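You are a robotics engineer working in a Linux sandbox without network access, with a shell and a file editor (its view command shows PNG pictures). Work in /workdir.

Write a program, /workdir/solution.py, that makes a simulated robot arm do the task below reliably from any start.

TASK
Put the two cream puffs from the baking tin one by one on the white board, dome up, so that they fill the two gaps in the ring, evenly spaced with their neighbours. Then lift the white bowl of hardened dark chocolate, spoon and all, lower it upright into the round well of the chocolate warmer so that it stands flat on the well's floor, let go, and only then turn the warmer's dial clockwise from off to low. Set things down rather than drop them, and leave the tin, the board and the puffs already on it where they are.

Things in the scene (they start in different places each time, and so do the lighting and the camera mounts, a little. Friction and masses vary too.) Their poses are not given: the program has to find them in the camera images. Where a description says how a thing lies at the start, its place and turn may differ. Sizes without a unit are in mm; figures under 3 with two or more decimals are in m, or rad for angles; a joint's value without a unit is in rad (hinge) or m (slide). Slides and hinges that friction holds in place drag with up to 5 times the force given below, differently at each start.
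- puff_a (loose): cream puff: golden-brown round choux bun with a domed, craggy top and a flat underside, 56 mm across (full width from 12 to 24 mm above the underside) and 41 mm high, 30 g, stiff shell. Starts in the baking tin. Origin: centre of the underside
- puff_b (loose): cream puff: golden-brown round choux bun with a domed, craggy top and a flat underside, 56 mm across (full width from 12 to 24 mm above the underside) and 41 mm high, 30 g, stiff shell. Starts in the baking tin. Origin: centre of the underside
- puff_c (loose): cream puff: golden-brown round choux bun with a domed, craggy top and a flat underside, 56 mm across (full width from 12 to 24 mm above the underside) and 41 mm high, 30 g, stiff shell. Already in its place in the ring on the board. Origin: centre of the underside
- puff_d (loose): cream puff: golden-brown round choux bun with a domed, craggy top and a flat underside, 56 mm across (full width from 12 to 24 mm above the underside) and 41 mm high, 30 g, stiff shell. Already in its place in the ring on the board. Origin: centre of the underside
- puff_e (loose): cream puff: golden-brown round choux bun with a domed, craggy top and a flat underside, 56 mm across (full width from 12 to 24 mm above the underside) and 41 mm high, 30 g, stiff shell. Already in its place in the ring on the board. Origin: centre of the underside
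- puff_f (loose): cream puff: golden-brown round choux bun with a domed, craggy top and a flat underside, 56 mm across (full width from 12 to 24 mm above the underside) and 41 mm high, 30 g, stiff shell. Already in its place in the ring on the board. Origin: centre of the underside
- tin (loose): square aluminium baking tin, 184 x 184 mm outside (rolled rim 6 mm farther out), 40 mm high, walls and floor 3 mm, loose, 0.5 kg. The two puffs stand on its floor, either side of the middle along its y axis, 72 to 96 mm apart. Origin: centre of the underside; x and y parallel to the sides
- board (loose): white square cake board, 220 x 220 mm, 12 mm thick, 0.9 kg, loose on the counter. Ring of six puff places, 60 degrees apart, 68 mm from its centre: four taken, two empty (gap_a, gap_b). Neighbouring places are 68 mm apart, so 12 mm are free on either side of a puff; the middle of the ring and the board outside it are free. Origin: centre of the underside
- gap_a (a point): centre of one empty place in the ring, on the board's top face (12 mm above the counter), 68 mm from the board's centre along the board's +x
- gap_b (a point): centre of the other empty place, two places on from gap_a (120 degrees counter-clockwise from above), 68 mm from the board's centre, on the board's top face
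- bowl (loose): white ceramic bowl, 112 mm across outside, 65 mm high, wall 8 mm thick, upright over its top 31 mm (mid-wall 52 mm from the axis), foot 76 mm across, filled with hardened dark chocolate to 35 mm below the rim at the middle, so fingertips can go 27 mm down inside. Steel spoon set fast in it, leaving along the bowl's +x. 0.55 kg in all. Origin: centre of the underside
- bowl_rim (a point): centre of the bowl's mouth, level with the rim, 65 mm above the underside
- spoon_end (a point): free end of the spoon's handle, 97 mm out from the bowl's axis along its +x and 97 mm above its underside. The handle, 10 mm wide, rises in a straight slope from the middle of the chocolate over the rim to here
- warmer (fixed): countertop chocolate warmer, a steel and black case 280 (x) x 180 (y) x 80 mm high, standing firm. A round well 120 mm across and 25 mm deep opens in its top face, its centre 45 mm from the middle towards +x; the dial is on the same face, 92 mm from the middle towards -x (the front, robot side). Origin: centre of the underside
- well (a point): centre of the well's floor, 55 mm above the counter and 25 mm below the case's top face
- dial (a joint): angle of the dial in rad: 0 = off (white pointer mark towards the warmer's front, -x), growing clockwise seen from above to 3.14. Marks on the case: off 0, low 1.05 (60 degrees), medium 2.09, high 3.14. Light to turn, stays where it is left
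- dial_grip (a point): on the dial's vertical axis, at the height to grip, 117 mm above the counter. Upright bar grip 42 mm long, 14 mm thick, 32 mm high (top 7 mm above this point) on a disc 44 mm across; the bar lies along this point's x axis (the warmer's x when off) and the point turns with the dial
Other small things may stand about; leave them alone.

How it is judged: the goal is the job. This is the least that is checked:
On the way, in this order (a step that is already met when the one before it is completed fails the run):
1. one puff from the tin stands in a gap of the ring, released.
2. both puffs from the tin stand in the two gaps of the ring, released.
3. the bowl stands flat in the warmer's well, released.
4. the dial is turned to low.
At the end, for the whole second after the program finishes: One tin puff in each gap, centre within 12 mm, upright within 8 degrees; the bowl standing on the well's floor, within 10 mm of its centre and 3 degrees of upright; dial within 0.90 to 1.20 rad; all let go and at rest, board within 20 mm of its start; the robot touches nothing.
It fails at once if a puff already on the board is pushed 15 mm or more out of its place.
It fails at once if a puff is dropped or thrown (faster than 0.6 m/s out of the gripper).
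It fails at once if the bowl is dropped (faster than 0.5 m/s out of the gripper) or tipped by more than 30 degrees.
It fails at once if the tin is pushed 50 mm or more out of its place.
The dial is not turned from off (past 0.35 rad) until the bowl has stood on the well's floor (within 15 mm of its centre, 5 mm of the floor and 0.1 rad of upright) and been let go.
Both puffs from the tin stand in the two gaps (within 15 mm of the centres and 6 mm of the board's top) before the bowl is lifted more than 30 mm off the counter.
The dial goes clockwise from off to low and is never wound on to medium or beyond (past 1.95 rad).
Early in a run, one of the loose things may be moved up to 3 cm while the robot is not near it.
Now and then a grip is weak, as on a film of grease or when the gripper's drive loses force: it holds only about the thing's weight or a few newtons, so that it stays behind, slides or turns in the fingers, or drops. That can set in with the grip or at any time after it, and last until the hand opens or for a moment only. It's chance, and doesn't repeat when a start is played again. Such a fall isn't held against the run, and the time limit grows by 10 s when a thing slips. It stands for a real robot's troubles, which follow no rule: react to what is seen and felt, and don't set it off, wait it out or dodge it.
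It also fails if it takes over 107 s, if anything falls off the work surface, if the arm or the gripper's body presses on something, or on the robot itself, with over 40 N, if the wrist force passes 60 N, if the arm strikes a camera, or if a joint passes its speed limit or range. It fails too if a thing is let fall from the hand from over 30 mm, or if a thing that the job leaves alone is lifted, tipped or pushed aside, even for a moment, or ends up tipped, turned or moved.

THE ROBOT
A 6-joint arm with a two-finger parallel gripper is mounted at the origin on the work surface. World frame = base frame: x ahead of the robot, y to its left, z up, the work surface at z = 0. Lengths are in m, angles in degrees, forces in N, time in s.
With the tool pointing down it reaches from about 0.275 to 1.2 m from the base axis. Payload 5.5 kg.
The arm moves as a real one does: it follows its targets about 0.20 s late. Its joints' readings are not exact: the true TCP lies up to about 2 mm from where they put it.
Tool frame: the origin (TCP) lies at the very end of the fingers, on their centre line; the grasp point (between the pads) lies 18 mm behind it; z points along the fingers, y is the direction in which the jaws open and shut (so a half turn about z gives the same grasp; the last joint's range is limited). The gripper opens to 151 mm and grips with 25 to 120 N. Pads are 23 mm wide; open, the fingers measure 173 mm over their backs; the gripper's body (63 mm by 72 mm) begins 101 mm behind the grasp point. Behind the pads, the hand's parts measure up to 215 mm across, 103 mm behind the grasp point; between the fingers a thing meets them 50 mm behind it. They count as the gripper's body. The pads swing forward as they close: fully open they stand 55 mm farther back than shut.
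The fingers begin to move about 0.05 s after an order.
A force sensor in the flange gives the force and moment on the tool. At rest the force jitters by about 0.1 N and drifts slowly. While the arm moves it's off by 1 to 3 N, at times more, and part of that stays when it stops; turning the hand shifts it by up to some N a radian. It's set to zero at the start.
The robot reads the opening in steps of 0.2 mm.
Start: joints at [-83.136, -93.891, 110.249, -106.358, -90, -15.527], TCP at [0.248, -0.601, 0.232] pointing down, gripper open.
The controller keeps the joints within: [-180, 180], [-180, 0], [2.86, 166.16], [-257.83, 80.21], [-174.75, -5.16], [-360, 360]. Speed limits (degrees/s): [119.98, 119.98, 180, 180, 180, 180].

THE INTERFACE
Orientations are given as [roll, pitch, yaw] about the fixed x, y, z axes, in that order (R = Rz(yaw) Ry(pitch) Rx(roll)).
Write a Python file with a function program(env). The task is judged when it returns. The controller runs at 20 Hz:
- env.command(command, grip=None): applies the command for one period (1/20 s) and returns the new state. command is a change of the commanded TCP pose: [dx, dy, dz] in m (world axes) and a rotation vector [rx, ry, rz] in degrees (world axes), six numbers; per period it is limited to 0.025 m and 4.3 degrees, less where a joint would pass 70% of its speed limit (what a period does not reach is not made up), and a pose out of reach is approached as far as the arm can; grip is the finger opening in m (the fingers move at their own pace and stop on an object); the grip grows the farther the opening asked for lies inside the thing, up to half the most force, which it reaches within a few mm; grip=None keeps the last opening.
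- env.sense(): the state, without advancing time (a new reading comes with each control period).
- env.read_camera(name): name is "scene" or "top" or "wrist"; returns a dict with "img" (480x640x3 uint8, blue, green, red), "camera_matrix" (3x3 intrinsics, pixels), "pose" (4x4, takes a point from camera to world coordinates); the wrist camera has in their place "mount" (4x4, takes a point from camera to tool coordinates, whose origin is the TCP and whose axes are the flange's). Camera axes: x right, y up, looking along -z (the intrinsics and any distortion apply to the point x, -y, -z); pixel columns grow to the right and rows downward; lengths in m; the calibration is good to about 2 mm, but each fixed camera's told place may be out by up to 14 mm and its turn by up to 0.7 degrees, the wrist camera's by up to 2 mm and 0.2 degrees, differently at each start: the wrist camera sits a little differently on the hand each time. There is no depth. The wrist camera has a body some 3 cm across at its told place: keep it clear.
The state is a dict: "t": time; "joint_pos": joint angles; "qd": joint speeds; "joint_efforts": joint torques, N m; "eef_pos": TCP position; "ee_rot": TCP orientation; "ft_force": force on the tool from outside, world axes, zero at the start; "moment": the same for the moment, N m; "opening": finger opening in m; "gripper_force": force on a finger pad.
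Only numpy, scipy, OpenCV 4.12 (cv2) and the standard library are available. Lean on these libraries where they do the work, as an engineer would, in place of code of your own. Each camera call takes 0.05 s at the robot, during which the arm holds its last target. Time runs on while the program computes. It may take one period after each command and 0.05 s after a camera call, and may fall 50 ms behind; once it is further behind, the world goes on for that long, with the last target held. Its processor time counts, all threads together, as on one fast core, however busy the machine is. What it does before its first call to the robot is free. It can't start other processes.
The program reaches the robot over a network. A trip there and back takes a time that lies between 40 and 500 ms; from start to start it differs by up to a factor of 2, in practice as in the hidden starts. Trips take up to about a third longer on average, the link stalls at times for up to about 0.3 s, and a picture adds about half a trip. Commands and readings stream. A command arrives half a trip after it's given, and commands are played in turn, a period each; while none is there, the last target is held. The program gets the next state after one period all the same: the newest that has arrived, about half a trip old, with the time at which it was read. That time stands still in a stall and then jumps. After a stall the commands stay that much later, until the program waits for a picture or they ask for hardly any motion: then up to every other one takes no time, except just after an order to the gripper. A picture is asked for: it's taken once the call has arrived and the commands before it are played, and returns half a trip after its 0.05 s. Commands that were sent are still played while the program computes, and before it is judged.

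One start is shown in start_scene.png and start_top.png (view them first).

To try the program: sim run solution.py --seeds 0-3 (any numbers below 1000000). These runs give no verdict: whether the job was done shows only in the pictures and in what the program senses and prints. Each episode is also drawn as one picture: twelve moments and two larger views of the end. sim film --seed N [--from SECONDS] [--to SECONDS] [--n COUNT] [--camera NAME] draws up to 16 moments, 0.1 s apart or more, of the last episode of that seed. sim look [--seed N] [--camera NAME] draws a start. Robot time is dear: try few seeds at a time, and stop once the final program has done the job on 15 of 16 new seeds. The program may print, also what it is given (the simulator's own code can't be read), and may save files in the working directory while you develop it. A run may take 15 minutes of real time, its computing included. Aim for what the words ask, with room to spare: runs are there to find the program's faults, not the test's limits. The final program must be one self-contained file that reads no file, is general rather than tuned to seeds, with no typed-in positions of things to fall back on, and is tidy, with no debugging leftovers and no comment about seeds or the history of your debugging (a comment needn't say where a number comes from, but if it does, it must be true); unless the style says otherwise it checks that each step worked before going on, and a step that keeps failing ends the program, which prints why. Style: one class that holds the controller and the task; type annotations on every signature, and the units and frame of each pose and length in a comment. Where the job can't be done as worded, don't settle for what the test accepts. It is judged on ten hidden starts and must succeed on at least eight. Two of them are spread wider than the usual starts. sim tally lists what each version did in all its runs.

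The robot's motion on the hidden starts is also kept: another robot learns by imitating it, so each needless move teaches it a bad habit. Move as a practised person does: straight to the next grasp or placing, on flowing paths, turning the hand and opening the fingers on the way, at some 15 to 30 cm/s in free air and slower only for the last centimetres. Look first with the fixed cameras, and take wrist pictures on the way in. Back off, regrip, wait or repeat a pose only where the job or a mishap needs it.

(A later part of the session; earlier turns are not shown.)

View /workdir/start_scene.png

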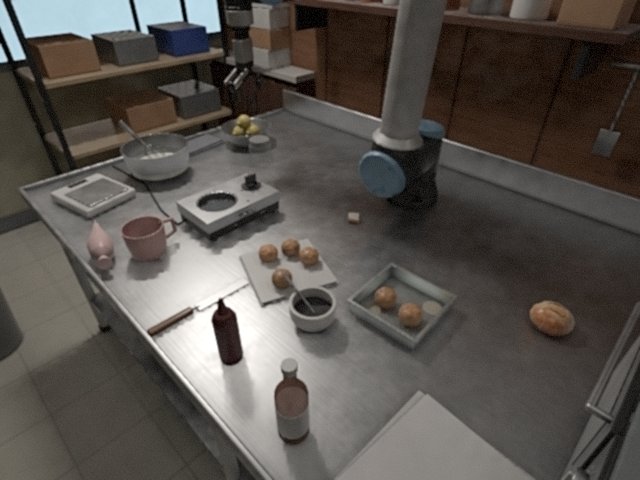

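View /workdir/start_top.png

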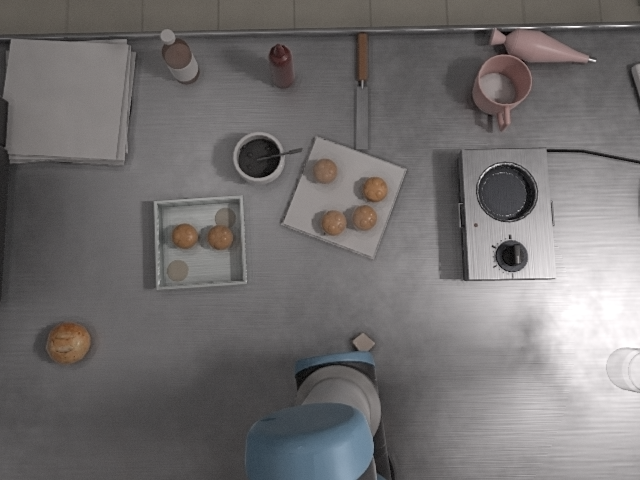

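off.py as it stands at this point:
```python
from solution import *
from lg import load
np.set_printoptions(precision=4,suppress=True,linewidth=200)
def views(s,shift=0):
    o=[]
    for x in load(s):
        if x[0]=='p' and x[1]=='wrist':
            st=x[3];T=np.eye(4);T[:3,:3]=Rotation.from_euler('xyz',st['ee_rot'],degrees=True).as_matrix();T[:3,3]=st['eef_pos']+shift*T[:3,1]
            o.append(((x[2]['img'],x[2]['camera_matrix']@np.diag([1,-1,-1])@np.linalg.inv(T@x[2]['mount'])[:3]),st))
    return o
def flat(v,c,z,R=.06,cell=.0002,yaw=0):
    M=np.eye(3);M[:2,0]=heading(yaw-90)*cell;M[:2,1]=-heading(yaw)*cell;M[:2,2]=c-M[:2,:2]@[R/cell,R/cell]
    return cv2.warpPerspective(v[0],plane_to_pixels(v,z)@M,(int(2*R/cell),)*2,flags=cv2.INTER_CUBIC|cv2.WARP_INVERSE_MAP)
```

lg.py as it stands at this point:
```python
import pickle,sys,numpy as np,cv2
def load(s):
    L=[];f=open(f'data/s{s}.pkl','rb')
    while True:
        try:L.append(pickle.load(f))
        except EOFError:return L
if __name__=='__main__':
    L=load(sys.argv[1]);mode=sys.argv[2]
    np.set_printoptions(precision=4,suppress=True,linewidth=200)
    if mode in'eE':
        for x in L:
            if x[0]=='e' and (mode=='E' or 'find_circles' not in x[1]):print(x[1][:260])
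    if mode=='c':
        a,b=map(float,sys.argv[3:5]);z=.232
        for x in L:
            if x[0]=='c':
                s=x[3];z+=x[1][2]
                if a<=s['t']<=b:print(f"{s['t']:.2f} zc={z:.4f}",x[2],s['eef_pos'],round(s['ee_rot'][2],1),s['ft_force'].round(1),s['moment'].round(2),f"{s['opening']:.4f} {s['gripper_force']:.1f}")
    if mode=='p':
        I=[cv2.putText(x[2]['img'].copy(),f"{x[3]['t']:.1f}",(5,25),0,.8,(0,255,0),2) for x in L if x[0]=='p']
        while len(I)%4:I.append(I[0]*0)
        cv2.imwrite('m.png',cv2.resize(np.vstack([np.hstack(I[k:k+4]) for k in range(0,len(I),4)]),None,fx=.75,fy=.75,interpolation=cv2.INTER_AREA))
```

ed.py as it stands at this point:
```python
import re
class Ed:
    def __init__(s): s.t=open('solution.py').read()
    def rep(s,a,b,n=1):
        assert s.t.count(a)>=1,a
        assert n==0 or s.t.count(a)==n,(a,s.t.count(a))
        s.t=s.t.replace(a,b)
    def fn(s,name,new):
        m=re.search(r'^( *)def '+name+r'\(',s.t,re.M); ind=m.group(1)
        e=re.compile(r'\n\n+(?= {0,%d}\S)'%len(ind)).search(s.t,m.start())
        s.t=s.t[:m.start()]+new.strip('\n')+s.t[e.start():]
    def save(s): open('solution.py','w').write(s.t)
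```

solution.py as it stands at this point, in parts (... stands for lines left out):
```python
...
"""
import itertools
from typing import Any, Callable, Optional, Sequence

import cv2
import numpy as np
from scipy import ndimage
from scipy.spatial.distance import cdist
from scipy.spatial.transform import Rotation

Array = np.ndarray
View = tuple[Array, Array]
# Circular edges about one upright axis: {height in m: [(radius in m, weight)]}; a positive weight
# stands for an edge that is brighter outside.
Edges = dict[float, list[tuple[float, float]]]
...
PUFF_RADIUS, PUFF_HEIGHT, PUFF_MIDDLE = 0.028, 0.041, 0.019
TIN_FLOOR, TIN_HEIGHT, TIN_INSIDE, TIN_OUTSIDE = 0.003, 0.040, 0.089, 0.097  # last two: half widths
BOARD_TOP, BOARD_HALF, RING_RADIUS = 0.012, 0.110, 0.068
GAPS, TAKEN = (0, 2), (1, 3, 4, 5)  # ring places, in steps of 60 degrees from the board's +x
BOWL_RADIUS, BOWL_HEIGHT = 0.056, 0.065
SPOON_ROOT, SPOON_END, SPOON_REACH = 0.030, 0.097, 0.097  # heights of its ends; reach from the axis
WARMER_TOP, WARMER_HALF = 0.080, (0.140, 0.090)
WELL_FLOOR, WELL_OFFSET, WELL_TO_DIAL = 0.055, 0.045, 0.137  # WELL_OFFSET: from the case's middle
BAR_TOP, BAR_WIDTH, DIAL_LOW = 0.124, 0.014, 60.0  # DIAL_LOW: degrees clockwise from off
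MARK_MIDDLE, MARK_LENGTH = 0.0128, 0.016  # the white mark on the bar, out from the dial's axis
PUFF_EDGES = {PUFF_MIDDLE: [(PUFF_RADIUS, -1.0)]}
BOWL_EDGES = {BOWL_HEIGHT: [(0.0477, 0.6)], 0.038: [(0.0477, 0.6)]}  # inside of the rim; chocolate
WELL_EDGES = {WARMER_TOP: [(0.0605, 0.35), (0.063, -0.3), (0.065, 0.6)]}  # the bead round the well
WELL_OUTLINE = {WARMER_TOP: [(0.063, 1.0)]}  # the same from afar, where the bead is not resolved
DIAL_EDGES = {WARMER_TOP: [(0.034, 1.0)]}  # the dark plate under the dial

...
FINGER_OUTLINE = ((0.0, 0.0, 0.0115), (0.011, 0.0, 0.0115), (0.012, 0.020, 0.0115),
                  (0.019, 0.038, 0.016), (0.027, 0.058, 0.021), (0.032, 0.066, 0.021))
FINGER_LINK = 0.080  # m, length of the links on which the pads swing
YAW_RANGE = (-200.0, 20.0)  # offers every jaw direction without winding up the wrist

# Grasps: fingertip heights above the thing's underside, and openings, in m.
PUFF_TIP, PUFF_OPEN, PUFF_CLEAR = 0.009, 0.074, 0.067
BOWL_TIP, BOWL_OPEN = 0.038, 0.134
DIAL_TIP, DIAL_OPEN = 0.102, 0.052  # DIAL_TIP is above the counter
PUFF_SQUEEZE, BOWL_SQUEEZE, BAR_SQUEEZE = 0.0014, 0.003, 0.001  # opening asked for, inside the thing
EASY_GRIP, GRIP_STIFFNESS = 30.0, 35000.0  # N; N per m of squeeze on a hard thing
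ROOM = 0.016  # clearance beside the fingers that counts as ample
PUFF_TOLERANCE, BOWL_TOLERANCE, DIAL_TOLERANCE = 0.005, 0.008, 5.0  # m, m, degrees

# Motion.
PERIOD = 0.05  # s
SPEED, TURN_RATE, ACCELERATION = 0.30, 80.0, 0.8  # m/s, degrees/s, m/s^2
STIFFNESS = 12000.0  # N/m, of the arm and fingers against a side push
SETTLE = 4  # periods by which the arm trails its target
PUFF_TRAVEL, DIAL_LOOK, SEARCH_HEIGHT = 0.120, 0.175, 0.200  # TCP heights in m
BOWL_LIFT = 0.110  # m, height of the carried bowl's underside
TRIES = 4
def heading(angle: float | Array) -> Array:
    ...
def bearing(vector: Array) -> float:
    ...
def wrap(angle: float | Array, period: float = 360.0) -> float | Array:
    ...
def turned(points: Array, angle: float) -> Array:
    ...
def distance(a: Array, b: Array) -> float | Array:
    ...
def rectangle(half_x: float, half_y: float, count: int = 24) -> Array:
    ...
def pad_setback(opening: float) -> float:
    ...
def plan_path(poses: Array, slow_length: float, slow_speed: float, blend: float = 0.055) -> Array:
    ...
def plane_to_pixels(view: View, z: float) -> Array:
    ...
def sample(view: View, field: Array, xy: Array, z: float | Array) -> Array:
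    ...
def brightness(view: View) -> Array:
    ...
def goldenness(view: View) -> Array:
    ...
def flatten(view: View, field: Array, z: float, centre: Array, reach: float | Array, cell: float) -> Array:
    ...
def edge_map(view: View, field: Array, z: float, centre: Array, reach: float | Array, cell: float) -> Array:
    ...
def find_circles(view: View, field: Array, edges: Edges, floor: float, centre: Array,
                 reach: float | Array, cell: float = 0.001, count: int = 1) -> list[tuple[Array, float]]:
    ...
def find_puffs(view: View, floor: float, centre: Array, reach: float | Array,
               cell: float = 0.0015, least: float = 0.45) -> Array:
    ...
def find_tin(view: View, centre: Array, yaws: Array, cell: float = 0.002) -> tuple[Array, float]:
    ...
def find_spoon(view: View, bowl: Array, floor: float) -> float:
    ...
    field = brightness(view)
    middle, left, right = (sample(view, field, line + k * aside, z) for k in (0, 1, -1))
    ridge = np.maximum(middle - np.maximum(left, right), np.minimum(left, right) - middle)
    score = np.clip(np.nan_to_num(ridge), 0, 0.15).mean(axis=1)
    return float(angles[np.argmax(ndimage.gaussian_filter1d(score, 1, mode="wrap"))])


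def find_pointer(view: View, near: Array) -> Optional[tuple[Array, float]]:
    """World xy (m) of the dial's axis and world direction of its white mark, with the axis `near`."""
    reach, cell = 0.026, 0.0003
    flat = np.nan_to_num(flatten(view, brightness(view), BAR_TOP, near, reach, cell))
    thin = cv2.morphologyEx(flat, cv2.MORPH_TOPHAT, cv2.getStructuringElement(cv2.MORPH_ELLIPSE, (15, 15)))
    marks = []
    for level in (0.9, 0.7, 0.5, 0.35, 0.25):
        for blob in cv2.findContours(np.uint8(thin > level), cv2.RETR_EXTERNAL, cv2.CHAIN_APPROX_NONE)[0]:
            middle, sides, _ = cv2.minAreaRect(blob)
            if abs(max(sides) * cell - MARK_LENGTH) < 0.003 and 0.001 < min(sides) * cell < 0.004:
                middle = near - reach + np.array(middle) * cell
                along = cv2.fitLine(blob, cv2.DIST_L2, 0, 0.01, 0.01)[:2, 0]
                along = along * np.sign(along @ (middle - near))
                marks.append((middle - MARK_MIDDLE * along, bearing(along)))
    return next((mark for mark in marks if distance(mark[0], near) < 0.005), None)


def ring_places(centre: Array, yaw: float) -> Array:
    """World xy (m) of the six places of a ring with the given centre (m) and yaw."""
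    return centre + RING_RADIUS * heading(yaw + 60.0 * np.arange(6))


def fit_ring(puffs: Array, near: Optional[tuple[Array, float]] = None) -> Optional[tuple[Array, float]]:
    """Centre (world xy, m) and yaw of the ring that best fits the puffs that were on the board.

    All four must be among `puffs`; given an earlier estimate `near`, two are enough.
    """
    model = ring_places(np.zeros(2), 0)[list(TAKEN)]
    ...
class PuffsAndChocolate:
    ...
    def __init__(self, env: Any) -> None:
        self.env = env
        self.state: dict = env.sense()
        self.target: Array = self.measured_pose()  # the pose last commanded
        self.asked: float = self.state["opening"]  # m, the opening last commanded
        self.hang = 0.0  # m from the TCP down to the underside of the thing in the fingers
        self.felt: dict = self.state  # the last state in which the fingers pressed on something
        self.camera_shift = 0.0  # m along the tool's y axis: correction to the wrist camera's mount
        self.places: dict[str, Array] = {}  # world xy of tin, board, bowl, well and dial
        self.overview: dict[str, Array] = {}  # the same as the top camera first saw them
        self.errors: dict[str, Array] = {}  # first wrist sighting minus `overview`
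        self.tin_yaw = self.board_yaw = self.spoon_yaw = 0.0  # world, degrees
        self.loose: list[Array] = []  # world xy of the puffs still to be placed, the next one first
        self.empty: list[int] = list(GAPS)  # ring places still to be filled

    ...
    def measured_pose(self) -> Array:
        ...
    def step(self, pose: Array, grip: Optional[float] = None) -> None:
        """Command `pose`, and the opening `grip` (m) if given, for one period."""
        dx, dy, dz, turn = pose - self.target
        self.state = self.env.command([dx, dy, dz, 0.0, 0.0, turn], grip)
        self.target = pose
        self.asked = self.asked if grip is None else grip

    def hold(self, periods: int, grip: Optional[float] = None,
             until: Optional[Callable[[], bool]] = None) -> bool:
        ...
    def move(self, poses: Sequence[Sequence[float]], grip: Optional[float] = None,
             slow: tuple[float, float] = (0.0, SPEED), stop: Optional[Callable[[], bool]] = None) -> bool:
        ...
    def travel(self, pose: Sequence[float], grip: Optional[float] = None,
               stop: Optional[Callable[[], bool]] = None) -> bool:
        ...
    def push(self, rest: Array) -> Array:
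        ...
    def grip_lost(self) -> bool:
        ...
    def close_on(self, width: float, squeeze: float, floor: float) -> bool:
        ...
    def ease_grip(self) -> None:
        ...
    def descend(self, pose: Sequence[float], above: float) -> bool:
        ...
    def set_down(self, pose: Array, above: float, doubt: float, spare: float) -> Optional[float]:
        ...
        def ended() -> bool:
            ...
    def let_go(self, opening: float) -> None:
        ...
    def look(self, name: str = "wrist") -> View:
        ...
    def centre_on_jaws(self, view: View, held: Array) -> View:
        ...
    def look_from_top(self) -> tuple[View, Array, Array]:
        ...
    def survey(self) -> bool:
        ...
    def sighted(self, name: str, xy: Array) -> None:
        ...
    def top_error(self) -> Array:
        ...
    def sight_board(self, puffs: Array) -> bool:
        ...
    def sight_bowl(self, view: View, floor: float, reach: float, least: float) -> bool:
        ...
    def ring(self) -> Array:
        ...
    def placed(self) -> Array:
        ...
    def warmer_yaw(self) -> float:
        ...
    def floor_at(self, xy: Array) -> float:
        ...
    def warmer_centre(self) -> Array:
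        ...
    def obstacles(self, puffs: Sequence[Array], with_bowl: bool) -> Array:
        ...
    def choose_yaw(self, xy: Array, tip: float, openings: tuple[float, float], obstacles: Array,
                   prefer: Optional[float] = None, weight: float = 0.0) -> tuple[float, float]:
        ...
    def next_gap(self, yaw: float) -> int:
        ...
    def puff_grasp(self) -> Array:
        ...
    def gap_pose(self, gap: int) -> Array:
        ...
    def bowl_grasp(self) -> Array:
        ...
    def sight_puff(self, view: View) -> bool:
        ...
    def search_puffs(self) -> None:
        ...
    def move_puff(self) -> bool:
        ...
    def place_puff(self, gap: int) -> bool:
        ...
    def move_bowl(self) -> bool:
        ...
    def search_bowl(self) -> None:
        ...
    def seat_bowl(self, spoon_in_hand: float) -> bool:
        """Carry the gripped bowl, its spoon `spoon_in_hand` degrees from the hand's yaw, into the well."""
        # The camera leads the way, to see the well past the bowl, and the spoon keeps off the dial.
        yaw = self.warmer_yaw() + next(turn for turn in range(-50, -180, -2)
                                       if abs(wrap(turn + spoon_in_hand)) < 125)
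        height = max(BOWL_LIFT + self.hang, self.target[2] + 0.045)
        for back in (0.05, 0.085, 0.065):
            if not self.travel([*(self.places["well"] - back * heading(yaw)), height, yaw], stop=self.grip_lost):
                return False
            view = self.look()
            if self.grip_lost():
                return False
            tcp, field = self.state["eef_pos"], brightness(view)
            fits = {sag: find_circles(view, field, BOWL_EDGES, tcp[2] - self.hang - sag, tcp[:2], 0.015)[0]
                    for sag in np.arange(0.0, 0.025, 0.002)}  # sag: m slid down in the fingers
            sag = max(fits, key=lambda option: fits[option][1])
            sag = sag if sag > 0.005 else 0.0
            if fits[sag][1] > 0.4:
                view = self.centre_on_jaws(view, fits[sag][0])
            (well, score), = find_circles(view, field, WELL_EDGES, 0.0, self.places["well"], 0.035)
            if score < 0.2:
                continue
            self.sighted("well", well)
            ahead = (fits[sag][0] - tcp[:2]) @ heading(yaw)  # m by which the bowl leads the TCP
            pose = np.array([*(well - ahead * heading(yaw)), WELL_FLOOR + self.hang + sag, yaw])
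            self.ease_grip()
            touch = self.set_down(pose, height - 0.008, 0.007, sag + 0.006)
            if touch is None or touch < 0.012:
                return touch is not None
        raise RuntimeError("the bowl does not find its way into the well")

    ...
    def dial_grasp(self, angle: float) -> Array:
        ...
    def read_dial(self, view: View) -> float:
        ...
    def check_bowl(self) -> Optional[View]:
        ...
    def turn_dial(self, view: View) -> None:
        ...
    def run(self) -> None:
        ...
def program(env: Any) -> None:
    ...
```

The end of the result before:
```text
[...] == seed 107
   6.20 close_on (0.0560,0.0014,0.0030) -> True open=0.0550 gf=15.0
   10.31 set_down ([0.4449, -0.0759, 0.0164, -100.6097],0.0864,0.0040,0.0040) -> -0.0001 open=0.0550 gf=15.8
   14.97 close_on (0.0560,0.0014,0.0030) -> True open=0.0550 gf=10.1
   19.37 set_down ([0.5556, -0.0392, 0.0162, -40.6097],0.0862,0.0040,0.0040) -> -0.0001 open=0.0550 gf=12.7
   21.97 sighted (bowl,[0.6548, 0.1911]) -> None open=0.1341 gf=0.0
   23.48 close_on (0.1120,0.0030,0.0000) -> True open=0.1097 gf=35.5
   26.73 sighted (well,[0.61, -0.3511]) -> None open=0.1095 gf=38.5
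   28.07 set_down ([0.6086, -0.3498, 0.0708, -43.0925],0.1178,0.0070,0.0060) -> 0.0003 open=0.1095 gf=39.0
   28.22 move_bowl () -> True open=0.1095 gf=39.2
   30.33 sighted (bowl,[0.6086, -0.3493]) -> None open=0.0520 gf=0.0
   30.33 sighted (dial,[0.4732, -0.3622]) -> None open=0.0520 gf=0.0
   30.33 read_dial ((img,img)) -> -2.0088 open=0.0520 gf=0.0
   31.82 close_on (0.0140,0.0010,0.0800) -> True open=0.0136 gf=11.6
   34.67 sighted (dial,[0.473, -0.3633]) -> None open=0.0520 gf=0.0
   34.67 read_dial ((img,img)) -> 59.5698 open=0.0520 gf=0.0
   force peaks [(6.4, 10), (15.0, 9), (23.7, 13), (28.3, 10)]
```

```bash
cd /workdir; cat > t6.py <<'E'
from off import *
out=[]
for s,i in((101,-1),(100,-2),(102,-2),(105,-2),(15,-2),(15,-1),(16,-2),(16,-1)):
    v,st=views(s)[i];c=st['eef_pos'][:2]-(.025*heading(st['ee_rot'][2]) if st['eef_pos'][2]>.17 else 0)
    (p,sc),=find_circles(v,brightness(v),DIAL_EDGES,0,c,.025)
    fl=np.nan_to_num(flatten(v,brightness(v),BAR_TOP,p,.026,.0003));th=cv2.morphologyEx(fl, cv2.MORPH_TOPHAT, cv2.getStructuringElement(cv2.MORPH_ELLIPSE, (15, 15)))
    r=find_pointer(v,p);print(s,p-c,sc,r and (r[0]-p,r[1]),th.max())
    out.append(np.vstack([flat(v,p,.124,.046,.0002,st['ee_rot'][2]),cv2.resize(cv2.applyColorMap(np.uint8(np.clip(th*200,0,255)),2),(460,460))]))
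cv2.imwrite('m.png',np.vstack([np.hstack(out[:4]),np.hstack(out[4:])]))
E
python3 t6.py; python3 lg.py 101 c 29.4 32|cut -c1-130 | awk 'NR%3==1||/0.11[0-9][0-9]+ \[/'
```

View /workdir/m.png

```text
101 [-0.0008 -0.0068] 0.7965333461761475 None 1.0883512
29.58 zc=0.1264 0.11056625655388727 [ 0.5577 -0.2973  0.126 ] -43.3 [-2.8 -1.1 -4.7] [ 0.02 -0.05 -0.15] 0.1111 84.8
29.73 zc=0.1253 None [ 0.5577 -0.2973  0.126 ] -43.3 [-2.5 -1.1 -4.6] [ 0.01 -0.06 -0.13] 0.1111 84.8
29.88 zc=0.1221 None [ 0.5577 -0.2973  0.126 ] -43.3 [-2.8 -0.9 -4.7] [ 0.03 -0.06 -0.14] 0.1111 84.8
30.04 zc=0.1092 None [ 0.5588 -0.2982  0.1258] -43.3 [-2.7 -0.4 -4.2] [ 0.17  0.09 -0.12] 0.1111 84.8
30.12 zc=0.0867 None [ 0.5614 -0.3005  0.1254] -43.3 [-3.1 -0.4 -4.7] [ 0.24  0.17 -0.13] 0.1111 84.8
30.32 zc=0.0771 None [ 0.5808 -0.3177  0.1214] -43.3 [-2.7 -0.9 -4.1] [ 0.02 -0.06 -0.12] 0.1111 84.8
30.44 zc=0.0735 None [ 0.5929 -0.3285  0.1138] -43.3 [-1.3 -2.5 -4. ] [-0.17 -0.26 -0.12] 0.1111 84.8
30.62 zc=0.0709 None [ 0.6012 -0.3359  0.0931] -43.3 [-1.8 -0.7 -4.1] [-0.08 -0.13 -0.1 ] 0.1111 84.8
30.77 zc=0.0709 None [ 0.6025 -0.3369  0.0809] -43.3 [-2.2 -1.6 -4.9] [-0.03 -0.07 -0.11] 0.1111 84.8
30.94 zc=0.0709 None [ 0.6029 -0.3373  0.0746] -43.3 [-2.4 -1.7 -4.5] [ 0.01 -0.07 -0.13] 0.1111 84.8
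31.07 zc=0.0709 None [ 0.603  -0.3374  0.0722] -43.3 [-1.9 -1.1 -4.8] [ 0.02 -0.06 -0.11] 0.1111 84.8
31.22 zc=0.0709 None [ 0.6036 -0.3379  0.0718] -43.3 [-3.9  0.1  8.1] [ 0.79  0.37 -0.06] 0.1111 85.4
31.39 zc=0.0748 None [ 0.6038 -0.3381  0.0717] -43.3 [-4.4  0.8 10.3] [ 0.92  0.45 -0.03] 0.1111 85.4
31.53 zc=0.0950 None [ 0.6035 -0.3378  0.0712] -43.3 [-2.2 -1.4  0.7] [ 0.07  0.01 -0.09] 0.1173 0.0
31.69 zc=0.1323 None [ 0.6033 -0.3377  0.071 ] -43.3 [-2.  -1.5 -0. ] [ 0.01 -0.04 -0.1 ] 0.1339 0.0
31.76 zc=0.1628 None [ 0.6033 -0.3377  0.0714] -43.3 [-2.  -1.4  0.2] [ 0.01 -0.05 -0.1 ] 0.1341 0.0
31.98 zc=0.1748 None [ 0.6031 -0.3375  0.0831] -43.3 [-2.4 -1.8 -2.4] [ 0.06 -0.03 -0.1 ] 0.1341 0.0
Traceback (most recent call last):
  File "/workdir/t6.py", line 8, in <module>
    out.append(np.vstack([flat(v,p,.124,.046,.0002,st['ee_rot'][2]),cv2.resize(cv2.applyColorMap(np.uint8(np.clip(th*200,0,255)),2),(460,460))]))
               ~~~~~~~~~^^^^^^^^^^^^^^^^^^^^^^^^^^^^^^^^^^^^^^^^^^^^^^^^^^^^^^^^^^^^^^^^^^^^^^^^^^^^^^^^^^^^^^^^^^^^^^^^^^^^^^^^^^^^^^^^^^^^^^^^
ValueError: all the input array dimensions except for the concatenation axis must match exactly, but along dimension 1, the array at index 0 has size 459 and the array at index 1 has size 460
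```

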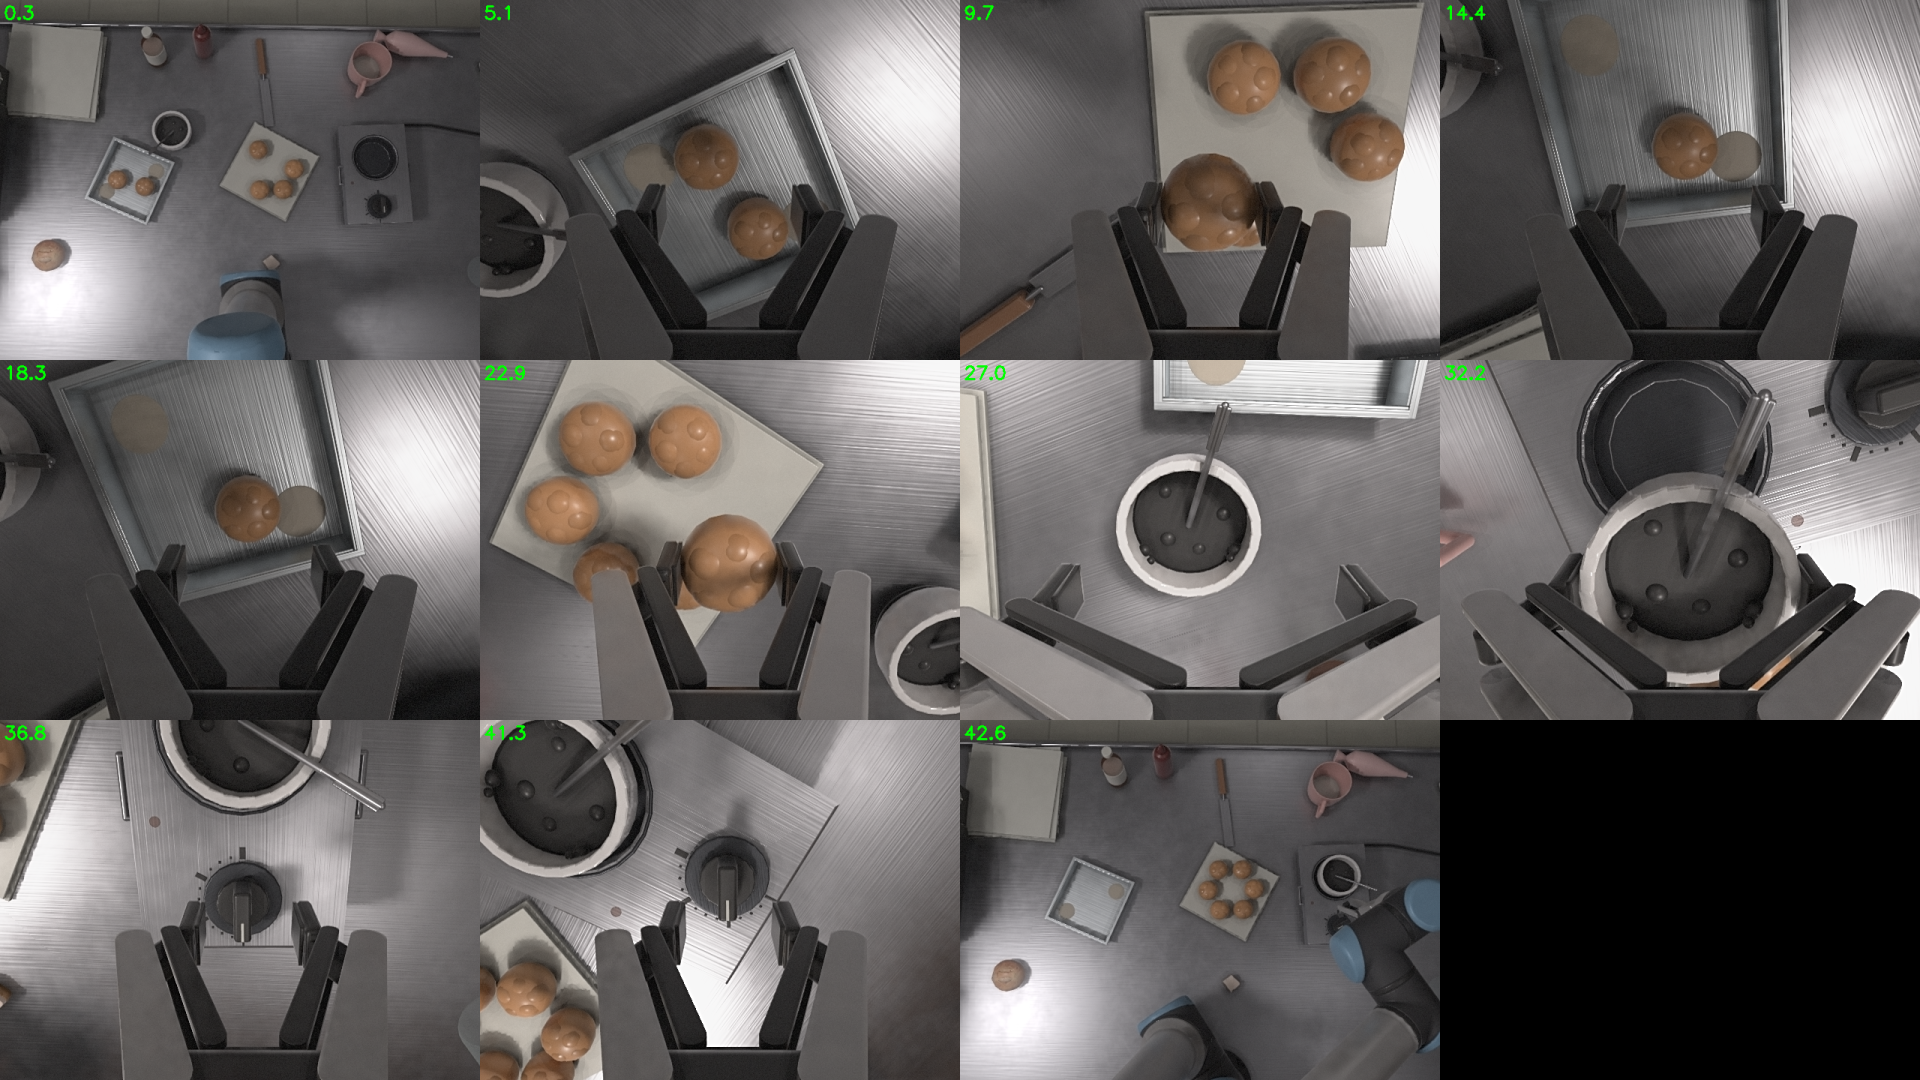

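```bash
cd /workdir; sed -i 's/(460,460)/(459,459)/' t6.py; python3 t6.py
```

View /workdir/m.png

```text
101 [-0.0008 -0.0068] 0.7965333461761475 None 1.0883512
100 [-0.0032 -0.0044] 0.8239078521728516 (array([0.0016, 0.0007]), -179.17388795170825) 0.88543797
102 [-0.0013  0.0001] 0.8461010456085205 (array([0.0024, 0.0009]), -172.15978274649174) 1.1349449
105 [ 0.0002 -0.006 ] 0.7748295664787292 (array([0.0023, 0.0007]), 174.15617715747322) 1.1906786
15 [-0.006  -0.0025] 0.8575918078422546 (array([0.0028, 0.0008]), -170.54249324639437) 1.0071645
15 [0.0009 0.0018] 0.8506999611854553 (array([ 0.0017, -0.002 ]), 127.99549646931774) 1.1306009
16 [-0.0006 -0.0041] 0.8127167224884033 (array([ 0.0017, -0.0001]), -171.7008704372575) 0.93025064
16 [-0.0002  0.0022] 0.8180287480354309 (array([ 0.0014, -0.0022]), 128.02529975118736) 1.1088309
```

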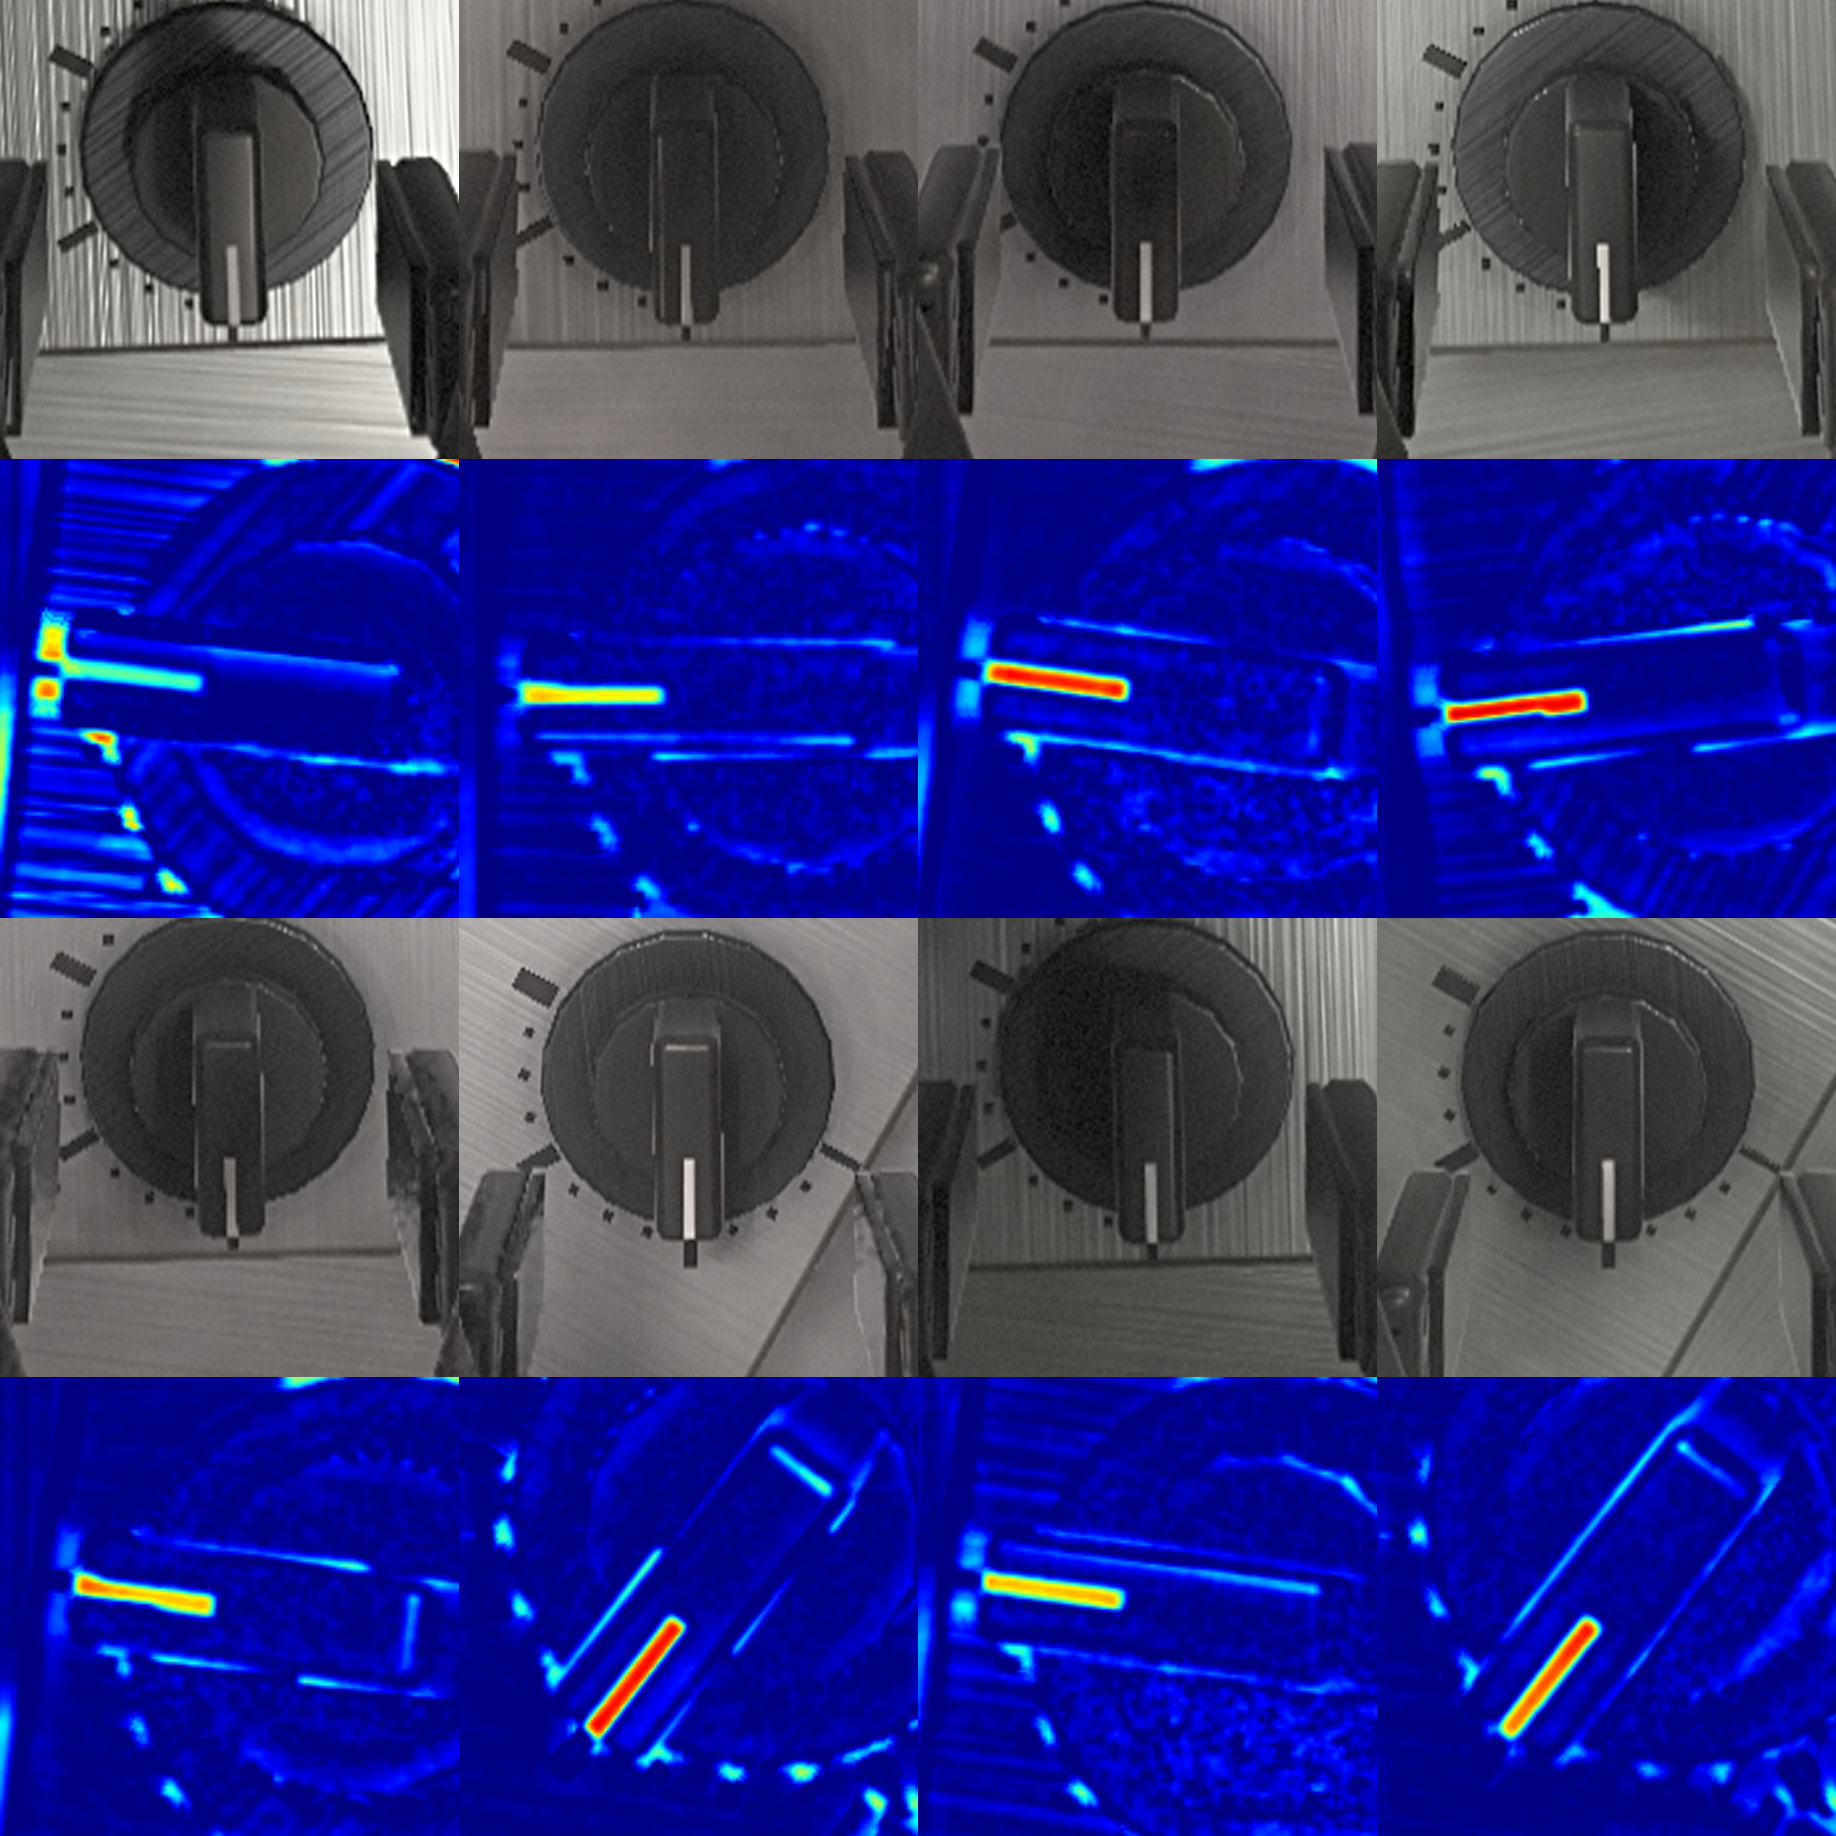

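```bash
cd /workdir; python3 - <<'E'
from ed import Ed
e=Ed()
e.fn('find_pointer','''
def find_pointer(view: View, near: Array) -> Optional[tuple[Array, float]]:
    """World xy (m) of the dial's axis and world direction of its white mark, with the axis `near`."""
    out = np.linspace(MARK_START + 0.002, MARK_END - 0.002, 12)
    probes = np.array([(r, side, weight / len(out)) for r in out  # along and across the mark (m), weight
                       for side, weight in ((-0.002, -0.5), (-0.0005, 0.5), (0.0005, 0.5), (0.002, -0.5))]
                      + [(MARK_START - 0.0007, 0, -0.3), (MARK_START + 0.0007, 0, 0.3)])
    field = brightness(view)

    def contrast(guess: Array) -> Array:
        """For guesses [mm along the mark, mm across it, direction] of the axis relative to `near`."""
        along, across = heading(guess[..., 2:]), heading(guess[..., 2:] + 90)
        xy = (near + (probes[:, 0] + guess[..., :1] / 1000)[..., None] * along
              + (probes[:, 1] + guess[..., 1:2] / 1000)[..., None] * across)
        return np.nan_to_num(sample(view, field, xy, BAR_TOP) @ probes[:, 2])

    guesses = np.array(list(itertools.product(np.arange(-4, 2.1, 1.5), np.arange(-3, 3.1), range(0, 360, 4))))
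    start = guesses[contrast(guesses).argmax()]
    best = minimize(lambda guess: -contrast(guess), start, method="Nelder-Mead",
                    options={"initial_simplex": start + np.vstack([np.zeros(3), np.diag([0.7, 0.5, 2])]),
                             "xatol": 0.05, "fatol": 0.001})
    return (near + turned(best.x[:2] / 1000, best.x[2]), float(best.x[2])) if -best.fun > 0.15 else None
''')
e.rep("MARK_MIDDLE, MARK_LENGTH = 0.0128, 0.016","MARK_START, MARK_END = 0.0048, 0.0208")
e.rep("from scipy.spatial.distance","from scipy.optimize import minimize\nfrom scipy.spatial.distance")
e.fn('ease_grip','XXX');e.rep("XXX\n\n","")
e.rep("            self.ease_grip()\n","")
e.rep("        self.asked = self.asked if grip is None else grip\n","")
e.rep('''        self.asked: float = self.state["opening"]  # m, the opening last commanded\n''',"")
e.rep("EASY_GRIP, GRIP_STIFFNESS = 30.0, 35000.0  # N; N per m of squeeze on a hard thing\n","")
e.save()
E
cat > t7.py <<'E'
from off import *
import solution,time
cv2.setNumThreads(1)
_m=solution.minimize
def mm(*a,**k):
    r=_m(*a,**k);print('   c=%.2f'%-r.fun,r.x,end=' ');return r
solution.minimize=mm
for s in [14,15,16,17,*range(100,108)]:
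    V=views(s);n=1 if s==101 else 2
    for v,st in V[-n:]:
        c=st['eef_pos'][:2]-(.025*heading(st['ee_rot'][2]) if st['eef_pos'][2]>.17 else 0)
        (p,sc),=find_circles(v,brightness(v),DIAL_EDGES,0,c,.025);t=time.time();r=find_pointer(v,p);print(s,r[0],round(wrap(r[1]-st['ee_rot'][2]-180),1),round(time.time()-t,3))
for s in [14,15,16,17,*range(100,108)]:
    V=views(s);n=1 if s==101 else 2
    o=[]
    for (v,st),held in((V[-n-2],0),(V[-n-1],1)):
        tcp=st['eef_pos'];z0=tcp[2]-(tcp[2]-.11+.0004) if held else 0
        f=brightness(v);c=tcp[:2] if held else find_circles(v,f,BOWL_EDGES,0,tcp[:2],.08)[0][0]
        S=np.arange(-.006,.0061,.001);F=[find_circles(v,f,BOWL_EDGES,z0-x,c,.012)[0] for x in S];sc=np.array([x[1] for x in F])
        w=np.maximum(sc-.9*sc.max(),0);o+=[(w@S/w.sum())*1e3,sc.max()]
    print(s,np.round(o,2),'ahead',round((F[6][0]-c)@heading(st['ee_rot'][2])*1e3,2),'side',round((F[6][0]-c)@heading(st['ee_rot'][2]-90)*1e3,2))
E
python3 t7.py
```

```text
   c=1.26 [ -3.175   -0.4327 182.7407] 14 [ 0.4369 -0.321 ] 0.4 0.035
   c=1.36 [ -2.5781  -0.4917 121.2759] 14 [ 0.4345 -0.3196] -0.1 0.032
   c=1.10 [ -2.8581  -0.1093 188.5271] 15 [ 0.4701 -0.3534] 1.3 0.026
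   c=1.34 [ -2.7922  -0.2619 128.8192] 15 [ 0.4706 -0.3533] 1.1 0.026
   c=1.09 [ -2.1387   0.2446 188.2338] 16 [ 0.4737 -0.3549] 1.7 0.024
   c=1.28 [ -2.4884   0.1078 128.3984] 16 [ 0.472  -0.3529] 0.6 0.022
   c=1.15 [ -1.5511  -0.9751 183.2086] 17 [ 0.4422 -0.3324] -0.1 0.024
   c=1.11 [ -0.4199  -0.5575 122.1366] 17 [ 0.4397 -0.3326] 0.6 0.023
   c=0.98 [ -1.7726  -0.8421 180.7144] 100 [ 0.4686 -0.3625] 0.7 0.024
   c=0.82 [ -1.4378  -0.0989 120.7677] 100 [ 0.4671 -0.3607] 0.0 0.022
   c=0.81 [ -1.7903   0.1624 187.0546] 101 [ 0.4668 -0.3567] 2.1 0.025
   c=1.34 [ -2.445   -0.5331 188.1089] 102 [ 0.4775 -0.3429] 0.2 0.023
   c=1.52 [ -2.4211  -0.076  127.0344] 102 [ 0.4747 -0.3439] 0.2 0.021
   c=1.04 [ -1.2725  -1.1143 179.5856] 103 [ 0.4696 -0.3282] 0.2 0.024
   c=0.97 [ -0.8525   0.2381 119.6841] 103 [ 0.4673 -0.3262] 0.4 0.019
   c=1.24 [ -1.2572   0.2394 186.4646] 104 [ 0.4535 -0.3331] 1.0 0.022
   c=1.14 [ -1.4659   0.4147 126.2657] 104 [ 0.4522 -0.3318] 0.0 0.025
   c=1.38 [ -2.1183  -0.9728 174.1994] 105 [ 0.4347 -0.3162] 1.7 0.025
   c=1.06 [ -1.1731  -0.8401 113.3014] 105 [ 0.4311 -0.3144] 0.2 0.022
   c=1.03 [ -1.7818  -1.2826 181.3688] 106 [ 0.4511 -0.3494] 0.7 0.025
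   c=0.80 [ -0.6956  -0.8525 120.1844] 106 [ 0.4492 -0.3488] 0.6 0.022
   c=1.03 [ -1.4494  -0.8421 185.9389] 107 [ 0.4737 -0.3651] 0.5 0.025
   c=1.10 [ -1.0182   0.3351 125.0879] 107 [ 0.4707 -0.3648] 0.4 0.023
14 [0.44 1.07 1.24 0.65] ahead -0.42 side 2.47
15 [-0.97  1.08 -0.2   0.68] ahead 0.38 side 0.11
16 [-0.61  1.04  0.15  0.67] ahead 1.02 side 1.43
17 [-0.75  0.96 -1.27  0.64] ahead -0.25 side 2.2
100 [0.67 0.91 0.99 0.63] ahead 0.83 side 1.82
101 [-0.39  0.98  1.3   0.64] ahead 0.48 side 2.22
102 [2.18 0.97 2.68 0.67] ahead 0.88 side 1.8
103 [0.57 1.04 0.83 0.63] ahead -0.16 side 3.14
104 [-0.35  1.08  1.89  0.66] ahead 0.51 side 1.84
105 [-1.96  0.83  0.02  0.54] ahead 0.44 side 3.53
106 [-1.2   0.9   0.7   0.67] ahead 1.86 side 1.83
107 [-0.18  1.05  0.97  0.68] ahead 2.06 side 2.7
```

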